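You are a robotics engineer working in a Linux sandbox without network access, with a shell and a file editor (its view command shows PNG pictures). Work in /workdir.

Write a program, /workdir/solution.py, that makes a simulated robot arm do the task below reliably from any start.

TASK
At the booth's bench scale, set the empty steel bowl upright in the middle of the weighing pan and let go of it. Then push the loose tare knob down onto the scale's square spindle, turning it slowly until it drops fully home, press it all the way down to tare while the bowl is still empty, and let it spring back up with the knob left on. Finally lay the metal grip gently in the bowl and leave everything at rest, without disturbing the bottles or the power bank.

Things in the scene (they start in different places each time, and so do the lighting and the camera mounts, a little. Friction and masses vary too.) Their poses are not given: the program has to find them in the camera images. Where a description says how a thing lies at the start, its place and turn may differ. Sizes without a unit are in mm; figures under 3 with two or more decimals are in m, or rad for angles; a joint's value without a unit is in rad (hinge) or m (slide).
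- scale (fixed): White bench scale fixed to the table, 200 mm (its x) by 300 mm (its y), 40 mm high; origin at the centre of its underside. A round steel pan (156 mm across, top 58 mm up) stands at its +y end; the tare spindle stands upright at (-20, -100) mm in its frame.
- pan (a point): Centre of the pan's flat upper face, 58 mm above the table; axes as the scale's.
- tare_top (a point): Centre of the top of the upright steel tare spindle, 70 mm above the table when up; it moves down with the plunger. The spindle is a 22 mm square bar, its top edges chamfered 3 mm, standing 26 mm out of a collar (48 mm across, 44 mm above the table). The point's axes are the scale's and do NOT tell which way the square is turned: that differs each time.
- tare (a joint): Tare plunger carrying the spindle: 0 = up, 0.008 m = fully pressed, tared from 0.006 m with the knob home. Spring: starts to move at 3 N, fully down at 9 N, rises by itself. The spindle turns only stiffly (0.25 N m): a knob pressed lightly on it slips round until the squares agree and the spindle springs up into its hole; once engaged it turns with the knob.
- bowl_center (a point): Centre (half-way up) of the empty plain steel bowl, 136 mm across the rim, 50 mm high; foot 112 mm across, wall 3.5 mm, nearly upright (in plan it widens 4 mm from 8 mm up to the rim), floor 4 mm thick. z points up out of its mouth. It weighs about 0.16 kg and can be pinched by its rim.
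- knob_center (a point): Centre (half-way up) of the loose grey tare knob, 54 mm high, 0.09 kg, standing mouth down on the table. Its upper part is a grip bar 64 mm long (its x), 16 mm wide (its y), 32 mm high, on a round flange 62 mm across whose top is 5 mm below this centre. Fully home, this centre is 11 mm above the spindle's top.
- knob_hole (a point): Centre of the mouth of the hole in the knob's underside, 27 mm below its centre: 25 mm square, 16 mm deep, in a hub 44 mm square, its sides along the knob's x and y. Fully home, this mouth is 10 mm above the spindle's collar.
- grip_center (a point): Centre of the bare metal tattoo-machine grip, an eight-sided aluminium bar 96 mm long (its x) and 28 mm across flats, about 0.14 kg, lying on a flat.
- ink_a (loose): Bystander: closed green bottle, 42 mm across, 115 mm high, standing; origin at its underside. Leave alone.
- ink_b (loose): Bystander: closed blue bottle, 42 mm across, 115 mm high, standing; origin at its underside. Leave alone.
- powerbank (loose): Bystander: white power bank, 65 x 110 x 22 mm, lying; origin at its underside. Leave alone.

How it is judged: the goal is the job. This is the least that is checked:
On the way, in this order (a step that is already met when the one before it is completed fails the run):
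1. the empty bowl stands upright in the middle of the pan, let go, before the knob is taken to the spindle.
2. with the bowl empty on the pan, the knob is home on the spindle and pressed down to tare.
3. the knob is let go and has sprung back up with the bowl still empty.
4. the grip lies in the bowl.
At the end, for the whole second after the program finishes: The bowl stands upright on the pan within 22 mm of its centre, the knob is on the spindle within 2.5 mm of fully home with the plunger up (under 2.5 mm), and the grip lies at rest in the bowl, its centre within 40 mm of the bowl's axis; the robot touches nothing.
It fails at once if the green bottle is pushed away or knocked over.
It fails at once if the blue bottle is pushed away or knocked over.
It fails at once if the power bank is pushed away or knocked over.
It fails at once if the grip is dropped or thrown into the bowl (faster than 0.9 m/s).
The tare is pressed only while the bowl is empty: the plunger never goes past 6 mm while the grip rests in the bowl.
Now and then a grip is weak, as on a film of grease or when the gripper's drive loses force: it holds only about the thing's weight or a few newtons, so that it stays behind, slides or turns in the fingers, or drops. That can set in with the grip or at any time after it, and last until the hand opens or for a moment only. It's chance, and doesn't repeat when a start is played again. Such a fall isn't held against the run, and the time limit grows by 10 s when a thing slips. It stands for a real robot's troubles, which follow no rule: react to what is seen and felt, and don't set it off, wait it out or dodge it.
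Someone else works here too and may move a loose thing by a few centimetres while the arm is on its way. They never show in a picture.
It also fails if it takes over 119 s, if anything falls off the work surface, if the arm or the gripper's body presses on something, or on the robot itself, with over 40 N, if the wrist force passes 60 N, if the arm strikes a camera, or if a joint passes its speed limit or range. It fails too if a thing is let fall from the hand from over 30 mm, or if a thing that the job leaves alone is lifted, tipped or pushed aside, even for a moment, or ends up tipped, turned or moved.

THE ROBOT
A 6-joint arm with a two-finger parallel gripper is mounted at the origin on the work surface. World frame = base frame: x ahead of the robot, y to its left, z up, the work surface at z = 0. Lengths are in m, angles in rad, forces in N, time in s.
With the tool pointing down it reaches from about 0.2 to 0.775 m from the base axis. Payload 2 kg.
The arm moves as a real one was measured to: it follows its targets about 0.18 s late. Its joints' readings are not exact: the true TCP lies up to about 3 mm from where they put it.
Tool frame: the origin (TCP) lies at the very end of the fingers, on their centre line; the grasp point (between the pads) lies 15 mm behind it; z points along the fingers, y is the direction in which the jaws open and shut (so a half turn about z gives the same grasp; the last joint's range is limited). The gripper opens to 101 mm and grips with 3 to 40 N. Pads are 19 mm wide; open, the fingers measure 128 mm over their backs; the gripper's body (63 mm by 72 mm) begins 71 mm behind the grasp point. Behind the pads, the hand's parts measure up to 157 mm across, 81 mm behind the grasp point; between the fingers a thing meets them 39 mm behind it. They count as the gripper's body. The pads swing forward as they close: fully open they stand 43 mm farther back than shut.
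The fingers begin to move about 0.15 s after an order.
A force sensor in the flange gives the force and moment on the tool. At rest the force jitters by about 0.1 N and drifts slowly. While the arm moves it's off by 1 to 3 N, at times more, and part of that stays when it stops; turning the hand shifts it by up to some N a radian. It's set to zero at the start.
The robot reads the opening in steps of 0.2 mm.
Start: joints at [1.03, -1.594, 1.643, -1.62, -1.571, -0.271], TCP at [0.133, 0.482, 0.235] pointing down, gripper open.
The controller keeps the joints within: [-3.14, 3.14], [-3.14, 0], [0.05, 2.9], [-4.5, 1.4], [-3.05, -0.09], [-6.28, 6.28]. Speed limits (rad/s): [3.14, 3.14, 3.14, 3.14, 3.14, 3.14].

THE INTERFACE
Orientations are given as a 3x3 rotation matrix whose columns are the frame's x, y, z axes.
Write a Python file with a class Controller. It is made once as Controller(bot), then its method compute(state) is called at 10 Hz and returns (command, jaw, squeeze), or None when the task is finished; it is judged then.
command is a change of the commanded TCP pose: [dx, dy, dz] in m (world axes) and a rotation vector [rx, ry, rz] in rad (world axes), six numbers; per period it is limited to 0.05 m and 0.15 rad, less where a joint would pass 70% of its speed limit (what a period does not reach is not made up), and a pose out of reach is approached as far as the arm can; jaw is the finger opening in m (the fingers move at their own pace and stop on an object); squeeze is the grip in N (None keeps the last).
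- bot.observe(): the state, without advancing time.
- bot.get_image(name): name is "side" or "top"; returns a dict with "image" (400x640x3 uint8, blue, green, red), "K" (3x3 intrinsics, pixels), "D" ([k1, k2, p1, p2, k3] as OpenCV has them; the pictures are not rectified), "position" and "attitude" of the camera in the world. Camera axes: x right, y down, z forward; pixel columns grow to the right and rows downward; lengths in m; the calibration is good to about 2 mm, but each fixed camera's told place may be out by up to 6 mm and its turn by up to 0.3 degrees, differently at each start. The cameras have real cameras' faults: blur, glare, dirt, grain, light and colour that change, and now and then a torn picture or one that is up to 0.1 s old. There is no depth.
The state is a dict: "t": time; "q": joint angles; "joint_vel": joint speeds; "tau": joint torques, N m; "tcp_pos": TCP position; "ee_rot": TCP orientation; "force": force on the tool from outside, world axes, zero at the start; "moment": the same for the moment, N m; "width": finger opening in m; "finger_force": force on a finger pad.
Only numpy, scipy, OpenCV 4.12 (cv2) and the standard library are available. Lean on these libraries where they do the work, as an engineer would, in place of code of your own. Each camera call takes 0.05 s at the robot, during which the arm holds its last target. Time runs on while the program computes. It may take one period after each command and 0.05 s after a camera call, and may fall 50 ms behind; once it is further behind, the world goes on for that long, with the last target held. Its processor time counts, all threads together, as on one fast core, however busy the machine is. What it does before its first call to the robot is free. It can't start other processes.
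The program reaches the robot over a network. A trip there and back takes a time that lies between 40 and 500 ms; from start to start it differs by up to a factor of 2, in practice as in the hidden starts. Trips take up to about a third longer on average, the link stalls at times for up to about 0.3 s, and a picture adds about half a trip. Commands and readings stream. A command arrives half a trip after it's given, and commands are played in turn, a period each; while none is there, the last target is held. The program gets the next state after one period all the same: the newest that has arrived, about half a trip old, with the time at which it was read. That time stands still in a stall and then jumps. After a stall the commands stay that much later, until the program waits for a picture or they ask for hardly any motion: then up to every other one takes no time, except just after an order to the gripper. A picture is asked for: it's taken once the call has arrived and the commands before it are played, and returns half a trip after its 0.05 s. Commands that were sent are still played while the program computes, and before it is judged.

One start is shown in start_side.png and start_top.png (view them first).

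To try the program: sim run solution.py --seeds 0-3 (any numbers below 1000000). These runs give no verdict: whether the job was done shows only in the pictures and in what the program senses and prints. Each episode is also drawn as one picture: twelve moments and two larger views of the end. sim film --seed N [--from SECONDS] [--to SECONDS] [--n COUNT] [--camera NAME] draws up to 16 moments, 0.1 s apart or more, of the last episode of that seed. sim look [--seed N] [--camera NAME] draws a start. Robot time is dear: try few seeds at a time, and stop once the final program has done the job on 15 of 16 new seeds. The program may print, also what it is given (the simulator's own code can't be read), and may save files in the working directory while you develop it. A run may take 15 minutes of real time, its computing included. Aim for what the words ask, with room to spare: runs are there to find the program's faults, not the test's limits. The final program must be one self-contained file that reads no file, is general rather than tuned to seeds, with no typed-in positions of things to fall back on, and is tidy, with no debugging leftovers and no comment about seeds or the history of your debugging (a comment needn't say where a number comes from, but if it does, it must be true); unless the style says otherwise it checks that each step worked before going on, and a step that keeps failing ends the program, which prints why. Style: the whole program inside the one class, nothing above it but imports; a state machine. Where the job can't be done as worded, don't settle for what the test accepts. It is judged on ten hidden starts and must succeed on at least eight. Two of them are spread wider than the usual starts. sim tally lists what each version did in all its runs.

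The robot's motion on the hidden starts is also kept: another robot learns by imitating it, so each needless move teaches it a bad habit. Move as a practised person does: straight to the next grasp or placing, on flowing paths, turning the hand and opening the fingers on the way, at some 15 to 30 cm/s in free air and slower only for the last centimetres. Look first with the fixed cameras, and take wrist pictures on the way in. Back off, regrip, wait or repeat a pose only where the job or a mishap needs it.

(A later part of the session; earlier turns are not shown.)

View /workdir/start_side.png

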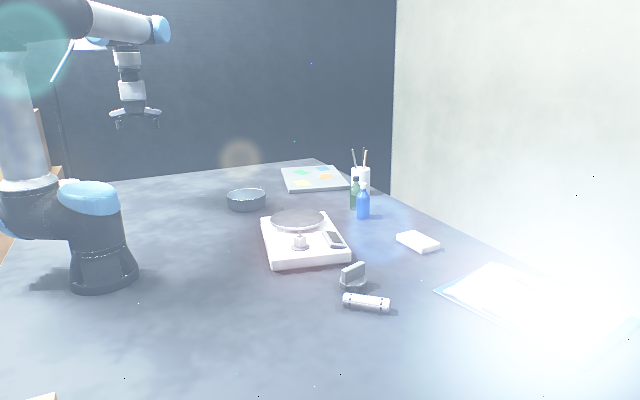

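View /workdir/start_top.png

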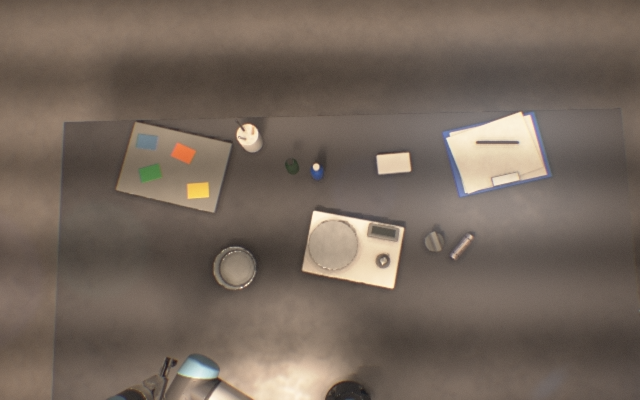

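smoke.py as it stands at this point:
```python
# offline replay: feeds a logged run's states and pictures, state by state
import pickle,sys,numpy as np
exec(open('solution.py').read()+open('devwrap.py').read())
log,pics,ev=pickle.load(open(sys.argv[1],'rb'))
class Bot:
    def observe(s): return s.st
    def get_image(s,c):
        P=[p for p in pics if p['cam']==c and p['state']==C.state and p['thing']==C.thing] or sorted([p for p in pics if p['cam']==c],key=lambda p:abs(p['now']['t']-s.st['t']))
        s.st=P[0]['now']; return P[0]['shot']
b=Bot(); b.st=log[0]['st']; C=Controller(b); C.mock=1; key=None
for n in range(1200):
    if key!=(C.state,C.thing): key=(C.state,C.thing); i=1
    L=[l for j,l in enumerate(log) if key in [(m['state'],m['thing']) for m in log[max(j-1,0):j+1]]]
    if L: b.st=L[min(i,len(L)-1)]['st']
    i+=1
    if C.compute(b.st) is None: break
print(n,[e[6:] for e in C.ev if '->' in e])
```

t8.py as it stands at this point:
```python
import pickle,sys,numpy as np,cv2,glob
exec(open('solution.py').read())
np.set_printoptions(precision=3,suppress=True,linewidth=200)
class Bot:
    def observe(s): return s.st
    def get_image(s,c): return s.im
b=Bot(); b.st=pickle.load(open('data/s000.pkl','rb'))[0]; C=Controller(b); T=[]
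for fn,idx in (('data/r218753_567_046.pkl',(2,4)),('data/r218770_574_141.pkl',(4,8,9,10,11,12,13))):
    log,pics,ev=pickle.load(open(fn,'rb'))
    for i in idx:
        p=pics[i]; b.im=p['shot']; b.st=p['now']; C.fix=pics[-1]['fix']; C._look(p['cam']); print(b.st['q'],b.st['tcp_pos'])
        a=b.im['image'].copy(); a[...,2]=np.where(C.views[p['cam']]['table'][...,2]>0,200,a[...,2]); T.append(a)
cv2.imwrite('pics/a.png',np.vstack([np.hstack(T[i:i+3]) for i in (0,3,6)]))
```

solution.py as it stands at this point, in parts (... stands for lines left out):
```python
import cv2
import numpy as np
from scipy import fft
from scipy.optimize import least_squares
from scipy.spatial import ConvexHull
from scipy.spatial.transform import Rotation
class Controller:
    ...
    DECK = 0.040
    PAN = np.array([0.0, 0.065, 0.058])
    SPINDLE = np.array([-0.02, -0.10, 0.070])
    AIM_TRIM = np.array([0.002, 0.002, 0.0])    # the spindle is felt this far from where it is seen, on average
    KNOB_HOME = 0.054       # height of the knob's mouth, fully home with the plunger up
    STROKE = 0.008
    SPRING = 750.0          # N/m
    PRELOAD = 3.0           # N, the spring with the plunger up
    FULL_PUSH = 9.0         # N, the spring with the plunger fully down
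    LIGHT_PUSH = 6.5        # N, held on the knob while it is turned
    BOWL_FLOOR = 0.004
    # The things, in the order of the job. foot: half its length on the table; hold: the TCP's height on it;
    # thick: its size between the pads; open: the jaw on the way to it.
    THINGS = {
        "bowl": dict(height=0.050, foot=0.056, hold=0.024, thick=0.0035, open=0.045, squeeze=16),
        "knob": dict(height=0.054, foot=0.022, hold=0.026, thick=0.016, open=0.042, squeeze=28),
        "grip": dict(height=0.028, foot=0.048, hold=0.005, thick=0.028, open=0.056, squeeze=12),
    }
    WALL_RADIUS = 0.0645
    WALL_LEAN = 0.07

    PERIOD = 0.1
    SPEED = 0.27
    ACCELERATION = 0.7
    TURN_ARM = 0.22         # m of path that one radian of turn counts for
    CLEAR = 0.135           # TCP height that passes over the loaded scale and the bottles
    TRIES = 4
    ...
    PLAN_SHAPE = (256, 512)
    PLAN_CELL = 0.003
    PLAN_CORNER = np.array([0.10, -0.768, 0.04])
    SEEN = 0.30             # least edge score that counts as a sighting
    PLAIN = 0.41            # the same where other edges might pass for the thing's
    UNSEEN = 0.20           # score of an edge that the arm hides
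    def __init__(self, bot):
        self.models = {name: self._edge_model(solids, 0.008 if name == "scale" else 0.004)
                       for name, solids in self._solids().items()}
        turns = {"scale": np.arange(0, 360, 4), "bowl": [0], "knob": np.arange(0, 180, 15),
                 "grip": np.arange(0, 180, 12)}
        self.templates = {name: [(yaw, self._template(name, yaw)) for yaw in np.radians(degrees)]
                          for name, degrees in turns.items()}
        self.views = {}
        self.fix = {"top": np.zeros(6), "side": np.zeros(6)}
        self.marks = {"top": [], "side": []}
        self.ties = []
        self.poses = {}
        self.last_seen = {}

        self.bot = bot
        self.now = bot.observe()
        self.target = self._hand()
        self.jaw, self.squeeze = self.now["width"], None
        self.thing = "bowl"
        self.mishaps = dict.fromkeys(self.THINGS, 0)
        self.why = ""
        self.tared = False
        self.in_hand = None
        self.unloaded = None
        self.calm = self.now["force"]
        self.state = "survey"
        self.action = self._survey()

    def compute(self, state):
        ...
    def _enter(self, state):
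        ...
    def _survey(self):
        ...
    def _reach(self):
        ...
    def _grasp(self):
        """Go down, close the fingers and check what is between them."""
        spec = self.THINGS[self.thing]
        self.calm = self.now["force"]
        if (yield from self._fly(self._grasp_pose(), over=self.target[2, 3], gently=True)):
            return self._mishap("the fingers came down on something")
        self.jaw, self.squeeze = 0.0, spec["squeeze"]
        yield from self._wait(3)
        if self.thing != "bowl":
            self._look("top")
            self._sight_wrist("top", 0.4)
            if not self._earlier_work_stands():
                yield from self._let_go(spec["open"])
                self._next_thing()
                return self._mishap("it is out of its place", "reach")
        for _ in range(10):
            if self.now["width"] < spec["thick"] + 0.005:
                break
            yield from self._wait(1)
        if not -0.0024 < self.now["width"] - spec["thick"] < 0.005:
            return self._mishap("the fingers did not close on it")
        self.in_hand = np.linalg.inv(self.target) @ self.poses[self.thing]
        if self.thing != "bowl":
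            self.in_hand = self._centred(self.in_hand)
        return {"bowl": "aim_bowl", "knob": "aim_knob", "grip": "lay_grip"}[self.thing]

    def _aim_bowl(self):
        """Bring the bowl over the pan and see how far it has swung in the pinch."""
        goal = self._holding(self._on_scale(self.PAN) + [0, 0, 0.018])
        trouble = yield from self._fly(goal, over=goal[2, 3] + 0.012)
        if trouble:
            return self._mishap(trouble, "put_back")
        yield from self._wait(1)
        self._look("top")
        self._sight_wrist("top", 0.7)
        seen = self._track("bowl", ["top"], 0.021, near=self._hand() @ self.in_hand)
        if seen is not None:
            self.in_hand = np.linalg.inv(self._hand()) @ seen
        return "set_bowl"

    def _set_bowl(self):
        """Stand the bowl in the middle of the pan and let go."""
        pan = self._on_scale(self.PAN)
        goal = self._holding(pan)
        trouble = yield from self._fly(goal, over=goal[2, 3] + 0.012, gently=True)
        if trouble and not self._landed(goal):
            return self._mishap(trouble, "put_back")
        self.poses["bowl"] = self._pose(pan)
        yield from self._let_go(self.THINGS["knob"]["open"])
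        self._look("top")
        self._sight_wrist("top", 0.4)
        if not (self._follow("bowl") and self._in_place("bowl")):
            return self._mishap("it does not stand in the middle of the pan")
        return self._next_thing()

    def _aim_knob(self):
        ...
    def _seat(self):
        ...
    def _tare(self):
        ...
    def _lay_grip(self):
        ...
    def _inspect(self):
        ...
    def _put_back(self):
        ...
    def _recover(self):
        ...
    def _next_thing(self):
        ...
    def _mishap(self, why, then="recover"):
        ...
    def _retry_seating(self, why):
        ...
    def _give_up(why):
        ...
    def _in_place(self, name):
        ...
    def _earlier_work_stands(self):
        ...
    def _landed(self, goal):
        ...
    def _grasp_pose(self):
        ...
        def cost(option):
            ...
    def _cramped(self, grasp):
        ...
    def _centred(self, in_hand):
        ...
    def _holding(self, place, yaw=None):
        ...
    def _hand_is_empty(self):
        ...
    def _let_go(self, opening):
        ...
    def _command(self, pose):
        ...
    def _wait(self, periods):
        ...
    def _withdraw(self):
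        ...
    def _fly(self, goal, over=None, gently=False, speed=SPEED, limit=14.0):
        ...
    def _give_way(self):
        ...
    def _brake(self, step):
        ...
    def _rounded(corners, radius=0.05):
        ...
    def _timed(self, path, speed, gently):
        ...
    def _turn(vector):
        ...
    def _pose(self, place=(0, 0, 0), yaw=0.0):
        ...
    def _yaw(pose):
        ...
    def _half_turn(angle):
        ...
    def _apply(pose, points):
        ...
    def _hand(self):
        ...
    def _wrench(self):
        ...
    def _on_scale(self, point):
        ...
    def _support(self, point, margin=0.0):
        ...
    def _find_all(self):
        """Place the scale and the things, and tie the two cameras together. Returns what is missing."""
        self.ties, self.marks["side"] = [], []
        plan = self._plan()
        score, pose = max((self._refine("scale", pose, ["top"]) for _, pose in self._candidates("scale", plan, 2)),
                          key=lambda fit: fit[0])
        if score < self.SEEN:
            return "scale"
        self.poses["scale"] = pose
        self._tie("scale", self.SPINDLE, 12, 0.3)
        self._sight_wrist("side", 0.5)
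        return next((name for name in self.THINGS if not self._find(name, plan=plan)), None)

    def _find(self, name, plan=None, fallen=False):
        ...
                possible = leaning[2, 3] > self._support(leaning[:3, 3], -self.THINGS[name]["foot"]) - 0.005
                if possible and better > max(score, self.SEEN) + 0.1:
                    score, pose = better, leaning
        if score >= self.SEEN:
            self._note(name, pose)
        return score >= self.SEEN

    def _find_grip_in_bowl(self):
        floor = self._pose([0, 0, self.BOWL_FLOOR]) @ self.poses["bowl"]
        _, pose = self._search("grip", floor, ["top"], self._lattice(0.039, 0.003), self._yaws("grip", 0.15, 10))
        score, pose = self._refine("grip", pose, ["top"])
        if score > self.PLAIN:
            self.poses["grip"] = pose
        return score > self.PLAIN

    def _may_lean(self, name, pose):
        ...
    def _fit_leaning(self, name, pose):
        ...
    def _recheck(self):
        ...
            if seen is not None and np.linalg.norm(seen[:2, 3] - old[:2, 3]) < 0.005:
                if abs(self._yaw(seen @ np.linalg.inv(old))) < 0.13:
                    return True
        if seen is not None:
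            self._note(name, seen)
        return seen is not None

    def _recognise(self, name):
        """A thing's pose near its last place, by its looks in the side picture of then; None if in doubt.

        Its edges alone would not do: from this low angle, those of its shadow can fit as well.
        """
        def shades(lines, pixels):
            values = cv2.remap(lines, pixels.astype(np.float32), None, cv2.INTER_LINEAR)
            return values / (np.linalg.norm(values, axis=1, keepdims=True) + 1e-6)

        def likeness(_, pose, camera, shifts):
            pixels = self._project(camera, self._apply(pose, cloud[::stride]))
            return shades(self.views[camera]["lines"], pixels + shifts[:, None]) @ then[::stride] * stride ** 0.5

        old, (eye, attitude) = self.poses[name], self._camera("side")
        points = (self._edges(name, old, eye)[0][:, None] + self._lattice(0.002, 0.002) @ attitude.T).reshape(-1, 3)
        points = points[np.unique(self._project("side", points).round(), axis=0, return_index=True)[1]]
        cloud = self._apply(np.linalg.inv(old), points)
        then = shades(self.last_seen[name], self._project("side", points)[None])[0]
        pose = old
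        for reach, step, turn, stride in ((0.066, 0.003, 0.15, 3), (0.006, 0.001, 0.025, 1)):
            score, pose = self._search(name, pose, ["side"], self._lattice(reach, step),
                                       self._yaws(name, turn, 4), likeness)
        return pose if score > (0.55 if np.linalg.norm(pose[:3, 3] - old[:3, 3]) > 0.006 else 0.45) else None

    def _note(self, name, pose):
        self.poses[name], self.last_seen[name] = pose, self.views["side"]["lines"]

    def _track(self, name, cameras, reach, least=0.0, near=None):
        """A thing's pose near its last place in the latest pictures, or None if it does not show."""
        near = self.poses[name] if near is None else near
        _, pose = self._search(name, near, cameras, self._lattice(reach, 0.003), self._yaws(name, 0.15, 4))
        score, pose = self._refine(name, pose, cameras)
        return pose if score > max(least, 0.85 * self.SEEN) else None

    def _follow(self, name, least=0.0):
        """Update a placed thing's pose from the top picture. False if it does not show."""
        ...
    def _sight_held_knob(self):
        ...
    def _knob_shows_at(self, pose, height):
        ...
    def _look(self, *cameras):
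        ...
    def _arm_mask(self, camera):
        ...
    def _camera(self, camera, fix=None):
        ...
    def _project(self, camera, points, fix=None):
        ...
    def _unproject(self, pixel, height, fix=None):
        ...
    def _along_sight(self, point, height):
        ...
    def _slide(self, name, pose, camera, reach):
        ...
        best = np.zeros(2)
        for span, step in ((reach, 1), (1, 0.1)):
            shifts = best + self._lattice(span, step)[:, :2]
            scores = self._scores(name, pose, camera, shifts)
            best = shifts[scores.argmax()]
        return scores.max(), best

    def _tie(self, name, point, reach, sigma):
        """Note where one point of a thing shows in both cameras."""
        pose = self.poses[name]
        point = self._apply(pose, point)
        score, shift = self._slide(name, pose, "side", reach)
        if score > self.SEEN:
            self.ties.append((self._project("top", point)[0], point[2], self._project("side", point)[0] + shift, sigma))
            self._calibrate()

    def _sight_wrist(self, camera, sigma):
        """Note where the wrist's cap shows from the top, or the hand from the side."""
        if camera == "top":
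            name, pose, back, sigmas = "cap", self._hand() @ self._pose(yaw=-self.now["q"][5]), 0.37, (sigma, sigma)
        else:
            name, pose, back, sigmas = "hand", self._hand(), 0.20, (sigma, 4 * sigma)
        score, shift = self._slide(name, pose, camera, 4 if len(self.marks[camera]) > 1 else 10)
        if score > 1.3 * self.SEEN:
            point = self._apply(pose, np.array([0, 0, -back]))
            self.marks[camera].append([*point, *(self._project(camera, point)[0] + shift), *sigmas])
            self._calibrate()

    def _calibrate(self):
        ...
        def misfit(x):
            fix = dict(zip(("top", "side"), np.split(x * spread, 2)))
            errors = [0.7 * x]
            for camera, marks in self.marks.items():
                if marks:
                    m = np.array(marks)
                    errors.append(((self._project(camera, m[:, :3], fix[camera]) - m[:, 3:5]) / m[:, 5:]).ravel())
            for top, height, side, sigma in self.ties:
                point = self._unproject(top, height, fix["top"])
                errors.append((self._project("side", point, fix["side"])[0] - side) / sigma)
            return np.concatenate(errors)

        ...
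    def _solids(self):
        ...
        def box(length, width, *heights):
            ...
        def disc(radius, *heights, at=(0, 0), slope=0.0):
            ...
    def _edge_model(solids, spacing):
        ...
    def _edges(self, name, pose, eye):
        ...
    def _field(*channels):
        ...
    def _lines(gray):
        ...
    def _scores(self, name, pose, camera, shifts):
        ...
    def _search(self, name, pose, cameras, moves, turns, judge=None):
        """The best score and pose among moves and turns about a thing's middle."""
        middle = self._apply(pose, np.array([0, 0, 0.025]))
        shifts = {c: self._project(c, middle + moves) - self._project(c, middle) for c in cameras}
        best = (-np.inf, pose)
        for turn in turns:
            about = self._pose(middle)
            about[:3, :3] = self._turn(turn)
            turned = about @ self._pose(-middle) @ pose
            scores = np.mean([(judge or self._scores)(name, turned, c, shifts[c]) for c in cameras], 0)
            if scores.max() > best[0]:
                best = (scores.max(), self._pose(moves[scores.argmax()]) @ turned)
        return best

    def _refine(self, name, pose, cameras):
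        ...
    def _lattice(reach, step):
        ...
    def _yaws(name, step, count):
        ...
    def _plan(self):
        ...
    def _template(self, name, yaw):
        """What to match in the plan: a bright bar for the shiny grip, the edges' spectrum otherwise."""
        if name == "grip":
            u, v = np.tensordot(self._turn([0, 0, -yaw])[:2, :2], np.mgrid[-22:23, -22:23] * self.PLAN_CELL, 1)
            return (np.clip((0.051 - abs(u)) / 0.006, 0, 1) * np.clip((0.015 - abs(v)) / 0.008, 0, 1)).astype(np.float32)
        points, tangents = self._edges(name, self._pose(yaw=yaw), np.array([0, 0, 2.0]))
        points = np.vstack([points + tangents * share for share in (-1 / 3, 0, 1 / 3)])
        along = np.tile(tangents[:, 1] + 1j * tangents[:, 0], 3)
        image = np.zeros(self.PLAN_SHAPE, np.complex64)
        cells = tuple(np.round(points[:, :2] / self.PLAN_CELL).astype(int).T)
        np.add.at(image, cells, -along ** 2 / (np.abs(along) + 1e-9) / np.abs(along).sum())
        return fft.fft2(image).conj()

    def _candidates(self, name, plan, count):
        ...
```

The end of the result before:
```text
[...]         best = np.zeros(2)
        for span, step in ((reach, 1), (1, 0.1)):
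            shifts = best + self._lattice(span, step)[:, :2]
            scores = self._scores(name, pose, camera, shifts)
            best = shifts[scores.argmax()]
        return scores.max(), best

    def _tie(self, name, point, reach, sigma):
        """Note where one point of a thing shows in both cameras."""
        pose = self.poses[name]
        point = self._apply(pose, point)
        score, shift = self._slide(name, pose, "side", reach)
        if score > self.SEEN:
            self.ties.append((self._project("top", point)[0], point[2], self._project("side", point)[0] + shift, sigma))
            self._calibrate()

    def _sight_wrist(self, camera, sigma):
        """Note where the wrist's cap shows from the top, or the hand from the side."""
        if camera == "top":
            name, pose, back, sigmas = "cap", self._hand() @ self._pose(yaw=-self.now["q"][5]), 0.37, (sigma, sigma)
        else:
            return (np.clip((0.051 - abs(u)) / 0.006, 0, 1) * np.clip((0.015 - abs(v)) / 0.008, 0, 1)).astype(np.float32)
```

```bash
cd /workdir && python3 - <<'E'
s=open('solution.py').read()
def R(a,b):
    global s
    assert s.count(a)==1,(a,s.count(a))
    s=s.replace(a,b)
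R('''                yield from self._let_go(spec["open"])
                self._next_thing()
                return self._mishap("it is out of its place", "reach")
''','''                self._next_thing()
                return self._mishap("it is out of its place")
''')
old=s[s.index("    def _tie(self"):s.index("    def _sight_wrist")]
R(old,'''    def _tie_cameras(self):
        """Note where the spindle shows in both cameras."""
        spindle = self._on_scale(self.SPINDLE)
        score, shift = self._slide("scale", self.poses["scale"], "side", 12)
        if score > self.SEEN:
            self.ties.append((self._project("top", spindle)[0], self._project("side", spindle)[0] + shift))
            self._calibrate()

''')
R('self._tie("scale", self.SPINDLE, 12, 0.3)','self._tie_cameras()')
R('''            for top, height, side, sigma in self.ties:
                point = self._unproject(top, height, fix["top"])
                errors.append((self._project("side", point, fix["side"])[0] - side) / sigma)
''','''            for from_top, from_side in self.ties:
                spindle = self._unproject(from_top, self.SPINDLE[2], fix["top"])
                errors.append((self._project("side", spindle, fix["side"])[0] - from_side) / 0.3)
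''')
old=s[s.index("    def _recognise(self"):s.index("    def _track(self")]
R(old,'''    def _recognise(self, name):
        """A thing's pose near its last place, by how it last looked from the side; None if in doubt.

        Edges alone would not do: from this low angle, those of a shadow can fit as well.
        """
        def shades(lines, pixels):
            values = cv2.remap(lines, pixels.astype(np.float32), None, cv2.INTER_LINEAR)
            return values / (np.linalg.norm(values, axis=1, keepdims=True) + 1e-6)

        old, (eye, attitude) = self.poses[name], self._camera("side")
        points = (self._edges(name, old, eye)[0][:, None] + self._lattice(0.002, 0.002) @ attitude.T).reshape(-1, 3)
        points = points[np.unique(self._project("side", points).round(), axis=0, return_index=True)[1]]
        pose = old
        for reach, step, turn, sample in ((0.066, 0.003, 0.15, points[::3]), (0.006, 0.001, 0.025, points)):
            cloud = self._apply(np.linalg.inv(old), sample)
            before = shades(self.last_seen[name], self._project("side", sample)[None])[0]

            def likeness(_, trial, camera, shifts):
                pixels = self._project(camera, self._apply(trial, cloud)) + shifts[:, None]
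                return shades(self.views[camera]["lines"], pixels) @ before

            score, pose = self._search(name, pose, ["side"], self._lattice(reach, step),
                                       self._yaws(name, turn, 4), likeness)
        moved = np.linalg.norm(pose[:3, 3] - old[:3, 3]) > 0.006
        return pose if score > (0.55 if moved else 0.45) else None

    def _note(self, name, pose):
        """Keep a thing's pose together with the side picture that shows it there."""
        self.poses[name], self.last_seen[name] = pose, self.views["side"]["lines"]

''')
R('''    def _find_grip_in_bowl(self):
''','''    def _find_grip_in_bowl(self):
        """Look for the grip on the bowl's floor, which only the top camera sees."""
''')
R('''    WALL_RADIUS = 0.0645
    WALL_LEAN = 0.07
''','''    WALL_RADIUS = 0.0645    # the bowl's wall where it is pinched
    WALL_LEAN = 0.07
''')
R('''        self.views = {}
        self.fix = {"top": np.zeros(6), "side": np.zeros(6)}
        self.marks = {"top": [], "side": []}
        self.ties = []
''','''        self.views = {}
        self.fix = {"top": np.zeros(6), "side": np.zeros(6)}    # shift and turn of each camera from its told pose
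        self.marks = {"top": [], "side": []}                    # sightings of the wrist: point, pixel, pixel spread
        self.ties = []
''')
R('''        self.in_hand = None
        self.unloaded = None
        self.calm = self.now["force"]
''','''        self.in_hand = None                 # the held thing's pose in the tool frame
        self.unloaded = None                # force and moment just before the knob meets the spindle
        self.calm = self.now["force"]       # force when the hand last hung free and still
''')
R('''            return (np.clip((0.051 - abs(u)) / 0.006, 0, 1) * np.clip((0.015 - abs(v)) / 0.008, 0, 1)).astype(np.float32)
''','''            bar = np.clip((0.051 - abs(u)) / 0.006, 0, 1) * np.clip((0.015 - abs(v)) / 0.008, 0, 1)
            return bar.astype(np.float32)
''')
R('''        """The best score and pose among moves and turns about a thing's middle."""''','''        """The best score and pose among moves and turns about a thing's middle, by its edges or by a judge."""''')
R("# force when the hand last hung free and still","# force with the hand free, before the latest grasp")
open('solution.py','w').write(s)
E
OMP_NUM_THREADS=1 python3 smoke.py data/r220311_677_011.pkl | head -12; OMP_NUM_THREADS=1 python3 smoke.py data/r220311_558_108.pkl | head -9; cp solution.py v5.py; sim run solution.py --seeds 200-203
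```

```text
Done.
data/r221353_677_011.pkl {'bowl': 0, 'knob': 0, 'grip': 0} bowl off [ 0.6 -1.5  0. ]
 12.9    like knob 0.98 [0. 0.] -0.00
 17.4    held 0.40 [ 3.5  0.  -1. ] tilt -0.00
 19.9    SEAT err [1.3 3.6]
 21.5    SEAT stop -24.0
 24.1    like grip 0.74 [0. 0.] -0.03
 31.4    fit bowl ['top'] 0.78 [0.675  0.0545 0.058 ] d [-0.2  0.   0. ] dyaw 0.00
 31.4    fit knob ['top'] 0.89 [ 0.6644 -0.1081  0.054 ] d [ 0.5 -0.3  0. ] dyaw 0.00
 31.4    fit grip ['top'] 0.60 [0.6742 0.06   0.0635] d [-1.   5.5  0. ] dyaw -0.01
250 ['-> reach bowl ', '-> grasp bowl ', '-> aim_bowl bowl ', '-> set_bowl bowl ', '-> reach knob ', '-> grasp knob ', '-> aim_knob knob ', '-> seat knob ', '-> tare knob ', '-> reach grip ', '-> grasp grip ', '-> lay_grip grip ', '-> inspect grip ', '-> None grip ']
knob: it slipped out
knob: it slipped out
Stopped: cannot find the knob the right way up (it slipped out)
data/r221355_558_108.pkl {'bowl': 0, 'knob': 2, 'grip': 0} bowl off [ 1.5 -2.1  0. ]
 11.8    like knob 0.76 [0. 0.] 0.02
 15.7 -> put_back knob it slipped out
 16.1 -> recover knob it slipped out
 16.7    like knob 0.71 [-1. -3.] -0.00
 11.8    like knob 0.76 [0. 0.] 0.03
seed 200: ran (33.76 s, 0.97 s of it while the program computed)
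  peaks (forces smoothed over 0.04 s; joint_speed as a share of its limit): {'wrist_N': 19.36, 'joint_speed': 0.34}
  printed:
    Done.
seed 201: ran (34.94 s, 0.92 s of it while the program computed)
  peaks (forces smoothed over 0.04 s; joint_speed as a share of its limit): {'wrist_N': 22.45, 'joint_speed': 0.27}
  printed:
    Done.
seed 202: ran (29.96 s, 0.82 s of it while the program computed)
  peaks (forces smoothed over 0.04 s; joint_speed as a share of its limit): {'wrist_N': 28.34, 'joint_speed': 0.34}
  printed:
    Done.
seed 203: ran (35.23 s, 1.22 s of it while the program computed)
  peaks (forces smoothed over 0.04 s; joint_speed as a share of its limit): {'wrist_N': 21.01, 'joint_speed': 0.29}; upsets: ['bowl was moved 23 mm at 2.7 s']
  printed:
    Done.
seed 200 drawn, picture: /workdir/pics/film_56_200.png
seed 201 drawn, picture: /workdir/pics/film_56_201.png
seed 202 drawn, picture: /workdir/pics/film_56_202.png
seed 203 drawn, picture: /workdir/pics/film_56_203.png
4 run
```

```bash
cd /workdir && cat > ends.py <<'E'
import sys,glob,os,cv2,numpy as np
T=[]
for s in sys.argv[1:]:
    im=cv2.imread(max(glob.glob(f'pics/film_*_{s}.png'),key=os.path.getmtime))
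    a=cv2.resize(im[675+110:675+310,170:450],None,fx=1.7,fy=1.7,interpolation=cv2.INTER_CUBIC)
    b=cv2.resize(im[675+140:675+320,600+170:600+450],(476,306),interpolation=cv2.INTER_CUBIC)
    t=np.vstack([a,b]); t=(255*(t/255.)**(np.log(.42)/np.log(t.mean()/255))).astype(np.uint8); cv2.putText(t,s,(5,25),0,.8,(0,0,255),2); T.append(t)
T+=[T[0]*0]*(-len(T)%4); cv2.imwrite('pics/a.png',np.vstack([np.hstack(T[i:i+4]) for i in range(0,len(T),4)]))
E
python3 ends.py 200 201 202 203
```

View /workdir/pics/a.png

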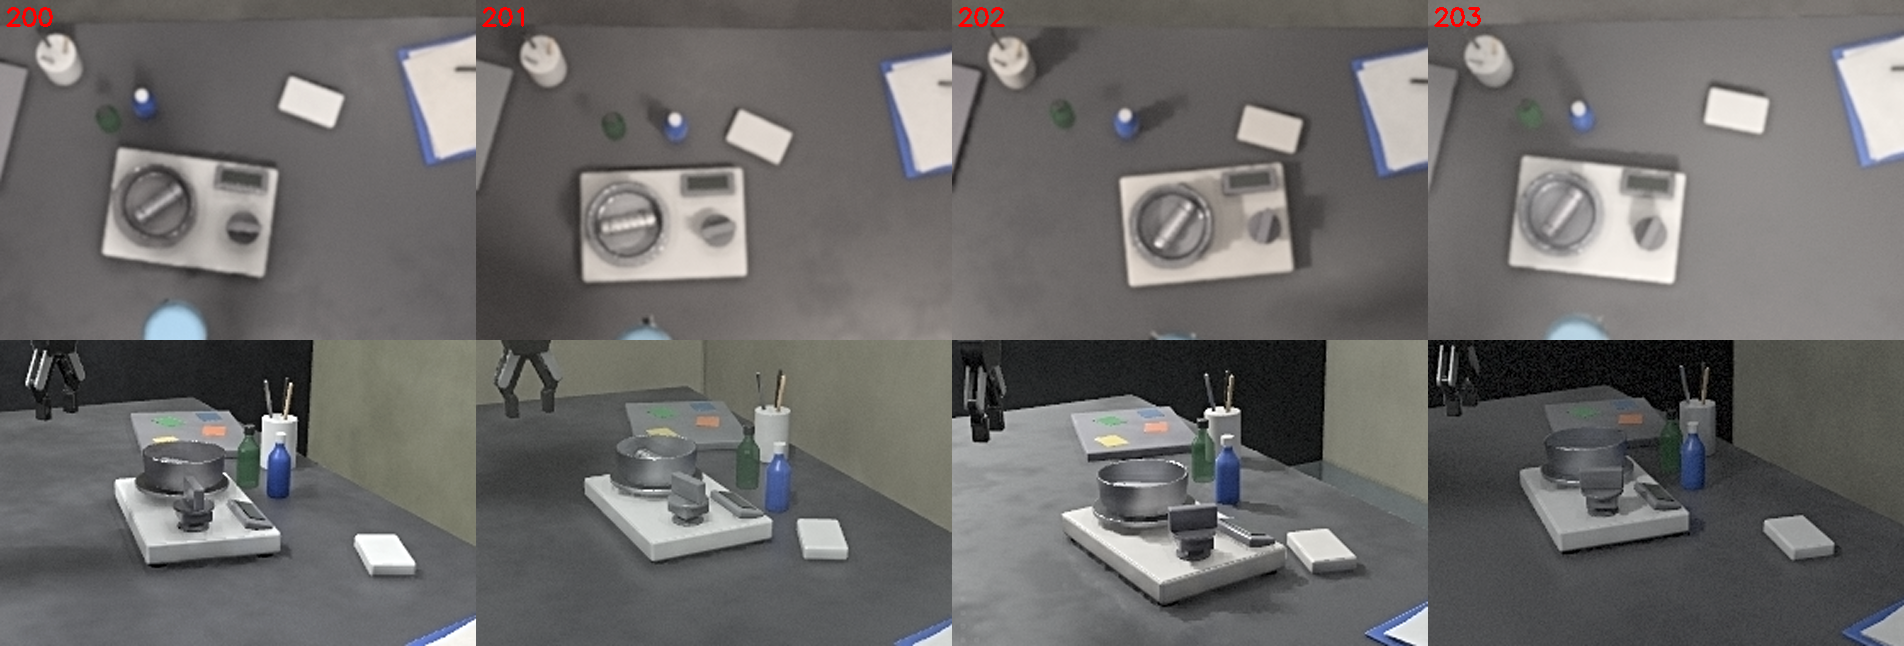

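```bash
cd /workdir && sim run solution.py --seeds 204-207 | grep -v drawn; python3 ends.py 204 205 206 207
```

View /workdir/pics/a.png

```text
seed 204: ran (33.3 s, 1.24 s of it while the program computed)
  peaks (forces smoothed over 0.04 s; joint_speed as a share of its limit): {'wrist_N': 15.33, 'joint_speed': 0.25}
  printed:
    Done.
seed 205: ran (30.51 s, 0.68 s of it while the program computed)
  peaks (forces smoothed over 0.04 s; joint_speed as a share of its limit): {'wrist_N': 14.91, 'joint_speed': 0.39}; upsets: ['bowl was moved 21 mm at 2.7 s']
  printed:
    Done.
seed 206: ran (32.18 s, 0.8 s of it while the program computed)
  peaks (forces smoothed over 0.04 s; joint_speed as a share of its limit): {'wrist_N': 19.04, 'joint_speed': 0.35}; upsets: ['bowl was moved 22 mm at 2.2 s']
  printed:
    Done.
seed 207: ran (33.39 s, 0.76 s of it while the program computed)
  peaks (forces smoothed over 0.04 s; joint_speed as a share of its limit): {'wrist_N': 19.93, 'joint_speed': 0.37}; upsets: ['bowl was moved 16 mm at 2.8 s']
  printed:
    Done.
4 run
```

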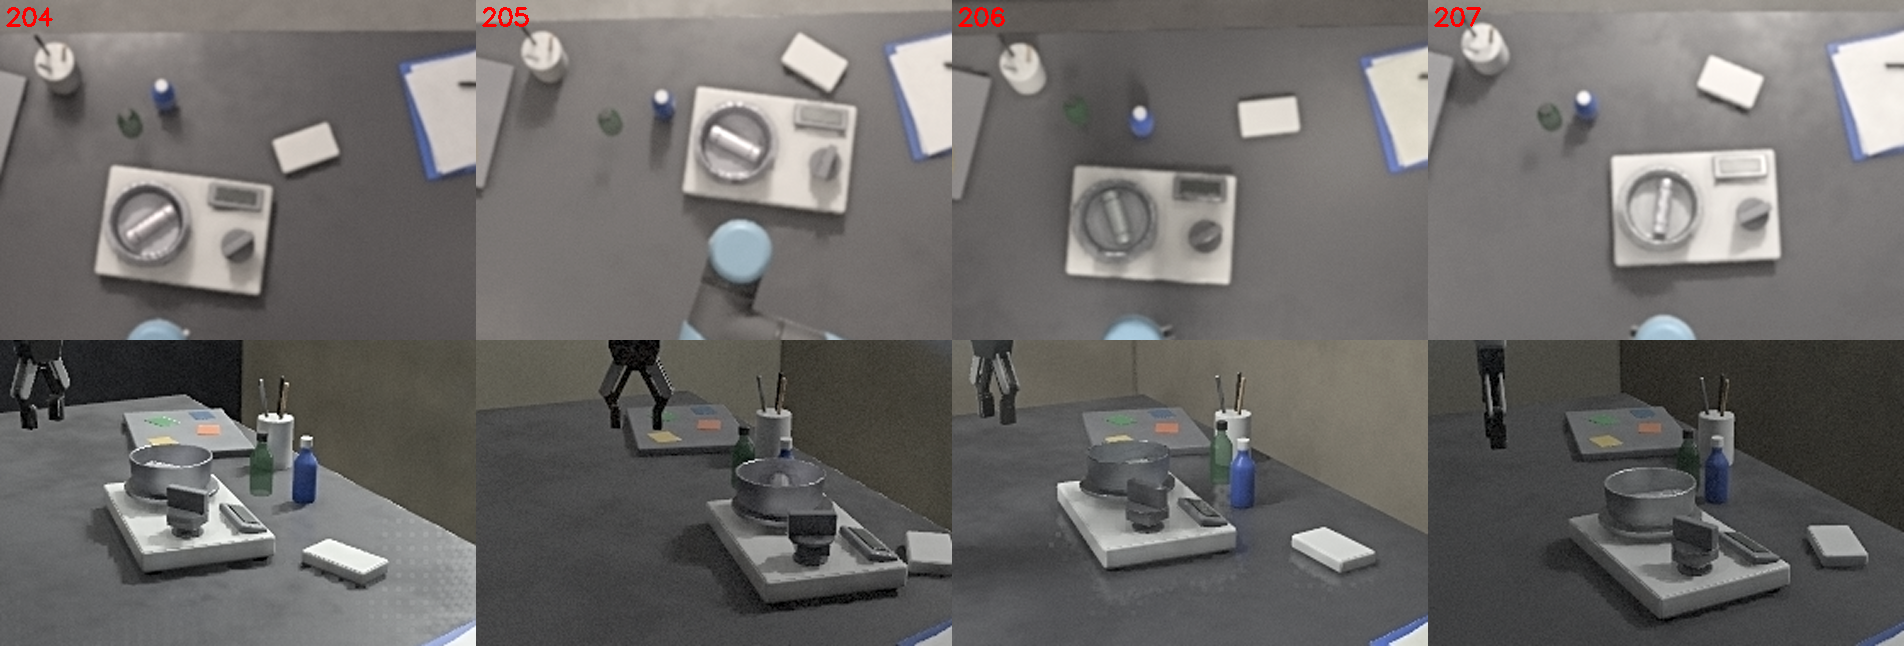

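```bash
cd /workdir && python3 - <<'E'
import numpy as np
rng=np.random.default_rng(0); N=400000
def U(a,b,k): m,h=(a+b)/2,(b-a)/2*k; return rng.uniform(m-h,m+h,N)
for k in(1,1.25,1.5):
    S=np.c_[U(.48,.70,k),U(-.13,.15,k)]; a=U(-.25,.25,k); B=np.c_[U(.35,.58,k),U(.26,.52,k)]
    bots=[np.c_[U(.71,.80,k),U(.16,.24,k)],np.c_[U(.74,.83,k),U(.06,.16,k)]]
    ex,ey=np.c_[np.cos(a),np.sin(a)],np.c_[-np.sin(a),np.cos(a)]; P=S+.065*ey
    def gap(p): d=p-S; return np.hypot(np.maximum(abs((d*ex).sum(1))-.1,0),np.maximum(abs((d*ey).sum(1))-.15,0))
    ok=(gap(B)>.08)&(np.linalg.norm(P,axis=1)<.76); hit=np.zeros(N,bool)
    for b in bots:
        ok&=(gap(b)>.035)&(np.linalg.norm(b-B,axis=1)>.1)
        d=P-B; t=np.clip(((b-B)*d).sum(1)/(d*d).sum(1),0,1); hit|=np.linalg.norm(B+t[:,None]*d-b,axis=1)<.068+.021+.008
    print(k,hit[ok].mean())
E
```

```text
1 0.002545581597655498
1.25 0.016264739444655764
1.5 0.035193139919853636
```

```bash
cd /workdir && python3 - <<'E'
s=open('solution.py').read()
def R(a,b):
    global s
    assert s.count(a)==1,(a,s.count(a))
    s=s.replace(a,b)
R('''        """Bring the bowl over the pan and see how far it has swung in the pinch."""
        goal = self._holding(self._on_scale(self.PAN) + [0, 0, 0.018])
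        trouble = yield from self._fly(goal, over=goal[2, 3] + 0.012)
''','''        """Bring the bowl over the pan, higher than the bottles, and see how far it has swung in the pinch."""
        goal = self._holding(self._on_scale(self.PAN) + [0, 0, 0.018])
        trouble = yield from self._fly(goal, over=self.CLEAR + 0.015)
''')
open('solution.py','w').write(s)
E
sim run solution.py --seeds 208-211 | grep -v drawn; python3 ends.py 208 209 210 211
```

View /workdir/pics/a.png

```text
seed 208: ran (37.2 s, 1.36 s of it while the program computed)
  peaks (forces smoothed over 0.04 s; joint_speed as a share of its limit): {'wrist_N': 19.6, 'joint_speed': 0.28}
  printed:
    knob: it slipped out
    Done.
seed 209: ran (32.92 s, 0.74 s of it while the program computed)
  peaks (forces smoothed over 0.04 s; joint_speed as a share of its limit): {'wrist_N': 18.41, 'joint_speed': 0.26}
  printed:
    Done.
seed 210: ran (32.16 s, 0.89 s of it while the program computed)
  peaks (forces smoothed over 0.04 s; joint_speed as a share of its limit): {'wrist_N': 29.28, 'joint_speed': 0.32}; upsets: ['bowl was moved 23 mm at 3.1 s']
  printed:
    Done.
seed 211: ran (34.77 s, 0.54 s of it while the program computed)
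  peaks (forces smoothed over 0.04 s; joint_speed as a share of its limit): {'wrist_N': 19.18, 'joint_speed': 0.36}; upsets: ['bowl was moved 22 mm at 2.8 s']
  printed:
    Done.
4 run
```

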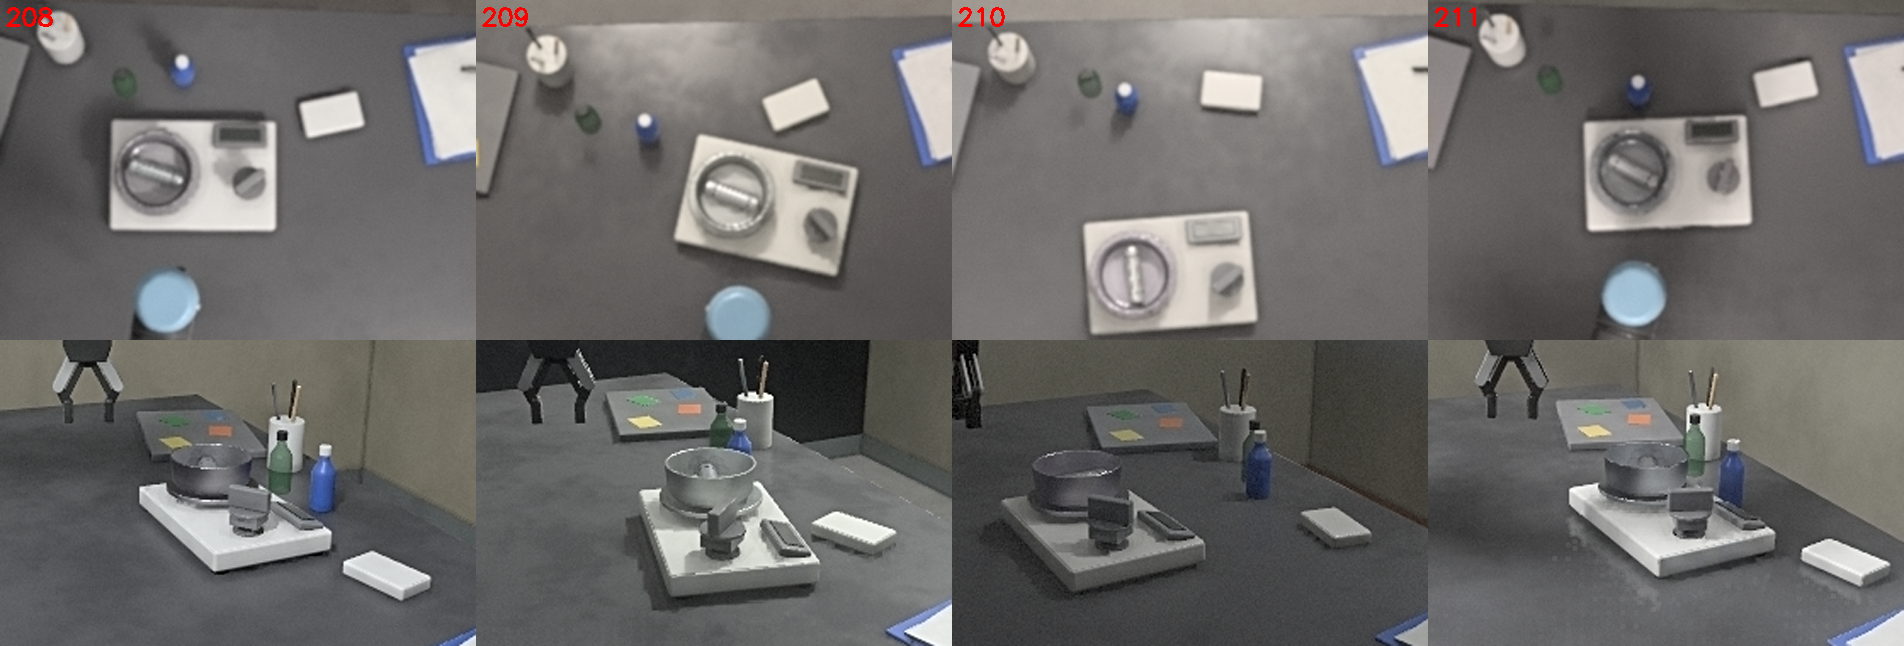

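```bash
cd /workdir && sim run solution.py --seeds 212-215 | grep -v drawn; python3 ends.py 212 213 214 215
```

View /workdir/pics/a.png

```text
seed 212: ran (31.76 s, 0.82 s of it while the program computed)
  peaks (forces smoothed over 0.04 s; joint_speed as a share of its limit): {'wrist_N': 17.03, 'joint_speed': 0.26}
  printed:
    Done.
seed 213: ran (33.87 s, 0.78 s of it while the program computed)
  peaks (forces smoothed over 0.04 s; joint_speed as a share of its limit): {'wrist_N': 20.98, 'joint_speed': 0.31}
  printed:
    Done.
seed 214: ran (39.16 s, 1.41 s of it while the program computed)
  peaks (forces smoothed over 0.04 s; joint_speed as a share of its limit): {'wrist_N': 21.14, 'joint_speed': 0.23}; upsets: ['bowl was moved 24 mm at 2.7 s']
  printed:
    knob: it slipped out
    Done.
seed 215: ran (30.81 s, 0.82 s of it while the program computed)
  peaks (forces smoothed over 0.04 s; joint_speed as a share of its limit): {'wrist_N': 19.29, 'joint_speed': 0.38}; upsets: ['bowl was moved 25 mm at 2.0 s']
  printed:
    Done.
4 run
```

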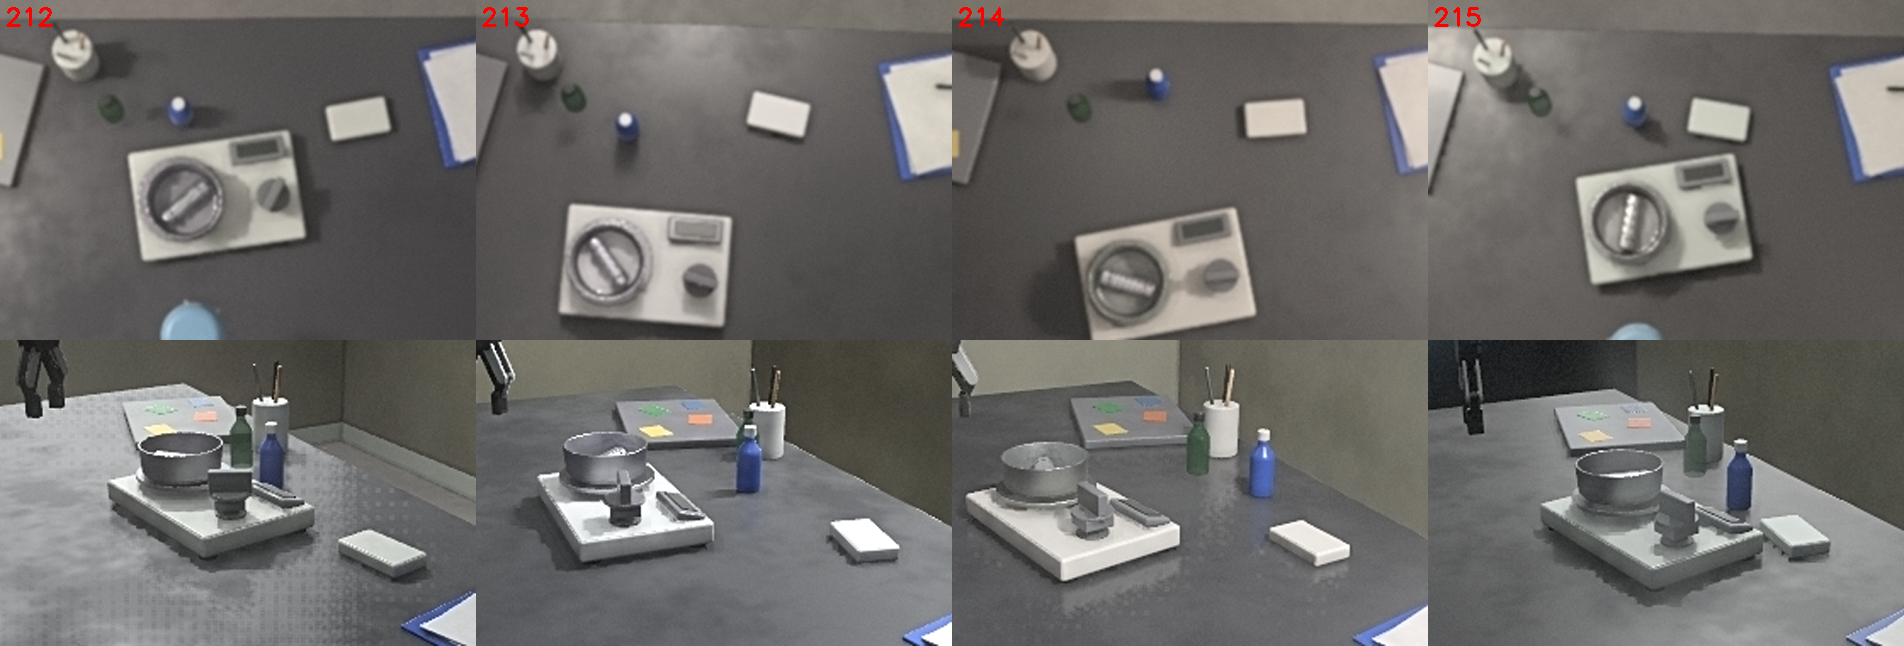

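```bash
cd /workdir && sim run solution.py --seeds 216-219 | grep -v drawn; python3 ends.py 216 217 218 219
```

View /workdir/pics/a.png

```text
seed 216: ran (33.58 s, 1.26 s of it while the program computed)
  peaks (forces smoothed over 0.04 s; joint_speed as a share of its limit): {'wrist_N': 17.71, 'joint_speed': 0.22}; upsets: ['bowl was moved 17 mm at 2.7 s']
  printed:
    Done.
seed 217: ran (35.29 s, 1.03 s of it while the program computed)
  peaks (forces smoothed over 0.04 s; joint_speed as a share of its limit): {'wrist_N': 23.6, 'joint_speed': 0.39}
  printed:
    Done.
seed 218: ran (33.42 s, 0.56 s of it while the program computed)
  peaks (forces smoothed over 0.04 s; joint_speed as a share of its limit): {'wrist_N': 22.18, 'joint_speed': 0.26}; upsets: ['bowl was moved 30 mm at 2.6 s']
  printed:
    Done.
seed 219: ran (31.89 s, 0.7 s of it while the program computed)
  peaks (forces smoothed over 0.04 s; joint_speed as a share of its limit): {'wrist_N': 16.68, 'joint_speed': 0.28}; upsets: ['bowl was moved 19 mm at 2.5 s']
  printed:
    Done.
4 run
```

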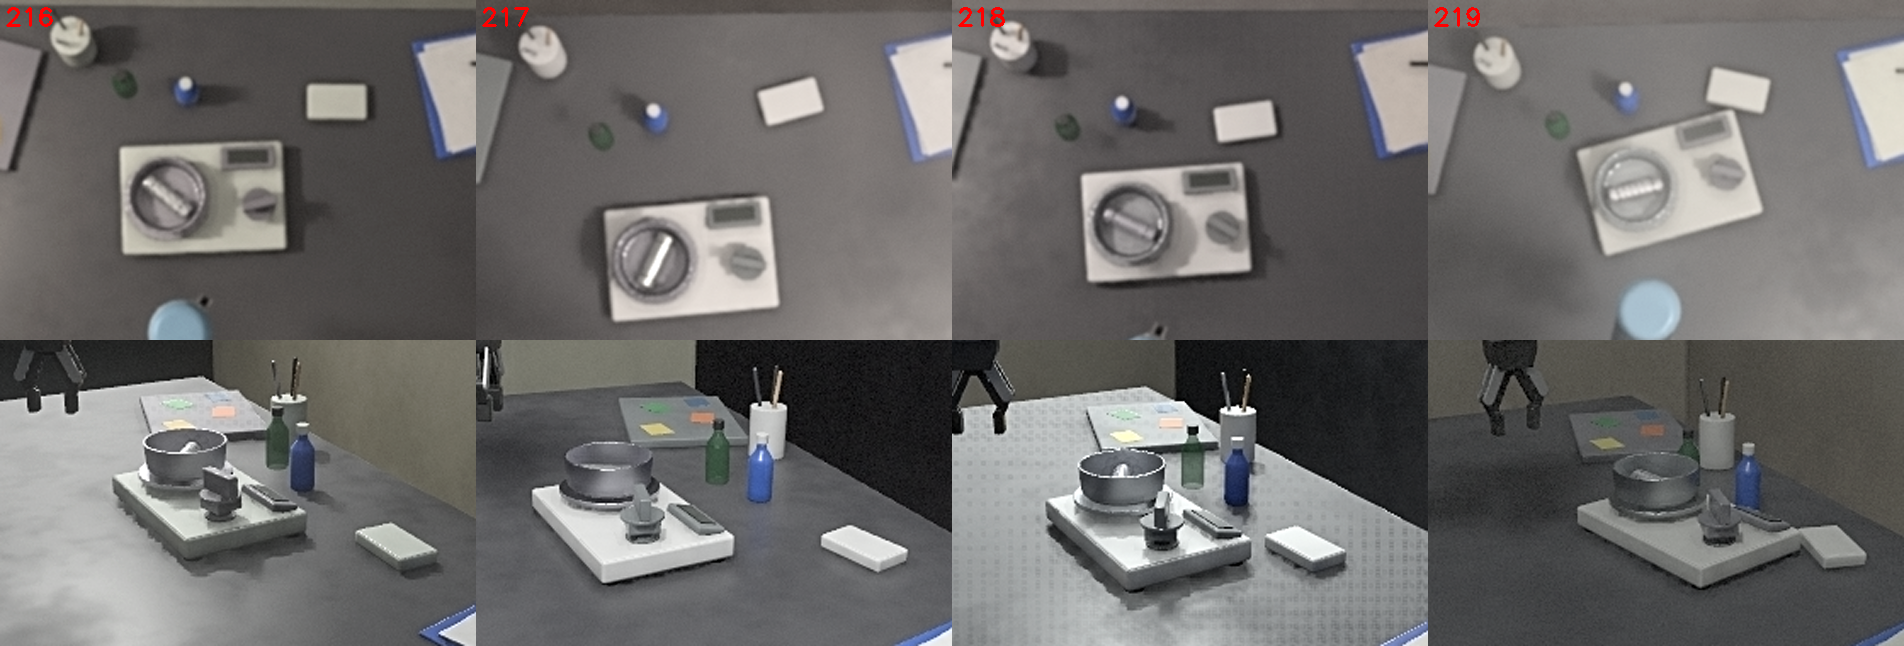

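```bash
cd /workdir && sim run solution.py --seeds 220-223 | grep -v drawn; python3 ends.py 220 221 222 223; sim tally
```

View /workdir/pics/a.png

```text
seed 220: ran (32.44 s, 0.89 s of it while the program computed)
  peaks (forces smoothed over 0.04 s; joint_speed as a share of its limit): {'wrist_N': 21.74, 'joint_speed': 0.26}
  printed:
    Done.
seed 221: ran (32.78 s, 0.88 s of it while the program computed)
  peaks (forces smoothed over 0.04 s; joint_speed as a share of its limit): {'wrist_N': 15.61, 'joint_speed': 0.28}; upsets: ['bowl was moved 17 mm at 2.3 s']
  printed:
    Done.
seed 222: ran (34.24 s, 0.78 s of it while the program computed)
  peaks (forces smoothed over 0.04 s; joint_speed as a share of its limit): {'wrist_N': 19.62, 'joint_speed': 0.31}; upsets: ['bowl was moved 31 mm at 2.6 s']
  printed:
    Done.
seed 223: ran (32.39 s, 0.81 s of it while the program computed)
  peaks (forces smoothed over 0.04 s; joint_speed as a share of its limit): {'wrist_N': 14.16, 'joint_speed': 0.31}; upsets: ['bowl was moved 23 mm at 2.8 s']
  printed:
    Done.
4 run
versions 1-3: 25 runs
version 4, dev.py: 2 runs, on seeds 0-1; peak wrist force 20 N, highest fall 0 mm, largest shift of a thing to be left alone 0 mm
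version 5, dev.py: 4 runs, on seeds 2-5; peak wrist force 27 N, highest fall 0 mm, largest shift of a thing to be left alone 0 mm
version 6, dev.py: 4 runs, on seeds 0,3-4,6; peak wrist force 31 N, highest fall 1 mm, largest shift of a thing to be left alone 0 mm
version 7, dev.py: 4 runs, on seeds 7-10; peak wrist force 62 N, highest fall 0 mm, largest shift of a thing to be left alone 0 mm
version 8, dev.py: 1 runs, on seeds 7; peak wrist force 62 N, highest fall 0 mm, largest shift of a thing to be left alone 0 mm
version 9, dev.py: 4 runs, on seeds 7,100-102; peak wrist force 4 N, highest fall 0 mm, largest shift of a thing to be left alone 0 mm
version 10, dev.py: 4 runs, on seeds 7,100-102; peak wrist force 37 N, highest fall 0 mm, largest shift of a thing to be left alone 0 mm
version 11, devi.py: 1 runs, on seeds 103; peak wrist force 28 N, highest fall 68 mm, largest shift of a thing to be left alone 0 mm
version 12, devi.py: 2 runs, on seeds 104-105; peak wrist force 58 N, highest fall 65 mm, largest shift of a thing to be left alone 0 mm
version 13, devi.py: 1 runs, on seeds 106; peak wrist force 18 N, highest fall 6 mm, largest shift of a thing to be left alone 0 mm
version 14, solution.py: 8 runs, on seeds 200-207; peak wrist force 28 N, highest fall 0 mm, largest shift of a thing to be left alone 0 mm
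version 15, solution.py as it stands: 16 runs, on seeds 208-223; peak wrist force 29 N, highest fall 2 mm, largest shift of a thing to be left alone 0 mm
```

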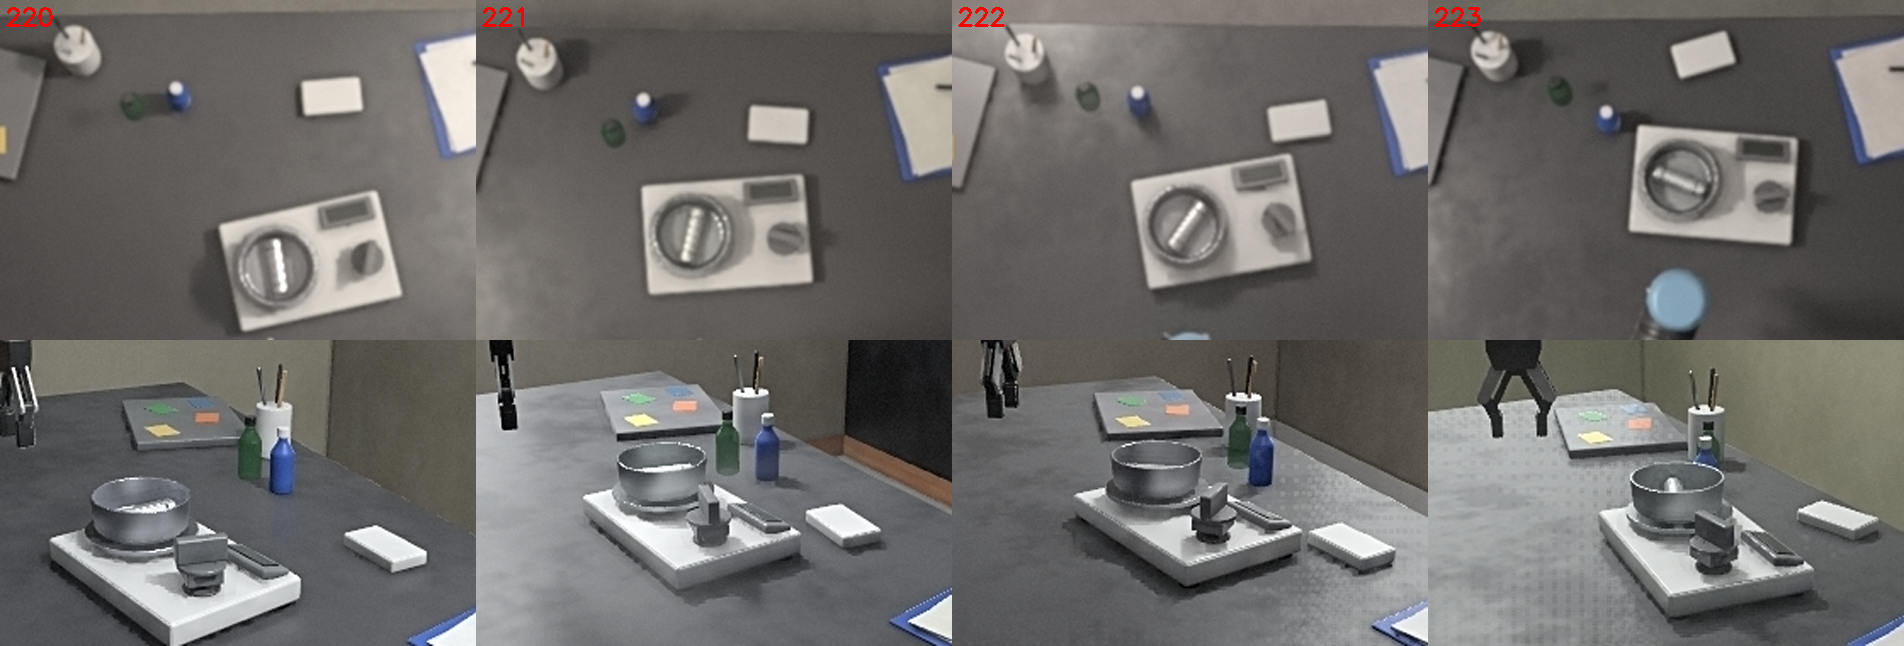

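```bash
cd /workdir && grep -n -i "seed\|debug\|dbg\|open(\|pickle\|todo" solution.py; python3 -c "
import ast; t=ast.parse(open('solution.py').read()); print([type(n).__name__ for n in t.body])
src=open('solution.py').read(); c=t.body[-1]
print('unused:',[f.name for f in c.body if isinstance(f,ast.FunctionDef) and src.count(f.name.lstrip('_'))<2],[a.targets[0].id for a in c.body if isinstance(a,ast.Assign) and src.count(a.targets[0].id)<2])"; wc -l solution.py; sim tally | tail -1
```

```text
['Import', 'Import', 'ImportFrom', 'ImportFrom', 'ImportFrom', 'ImportFrom', 'ClassDef']
unused: ['__init__', 'compute'] []
964 solution.py
version 15, solution.py as it stands: 16 runs, on seeds 208-223; peak wrist force 29 N, highest fall 2 mm, largest shift of a thing to be left alone 0 mm
```

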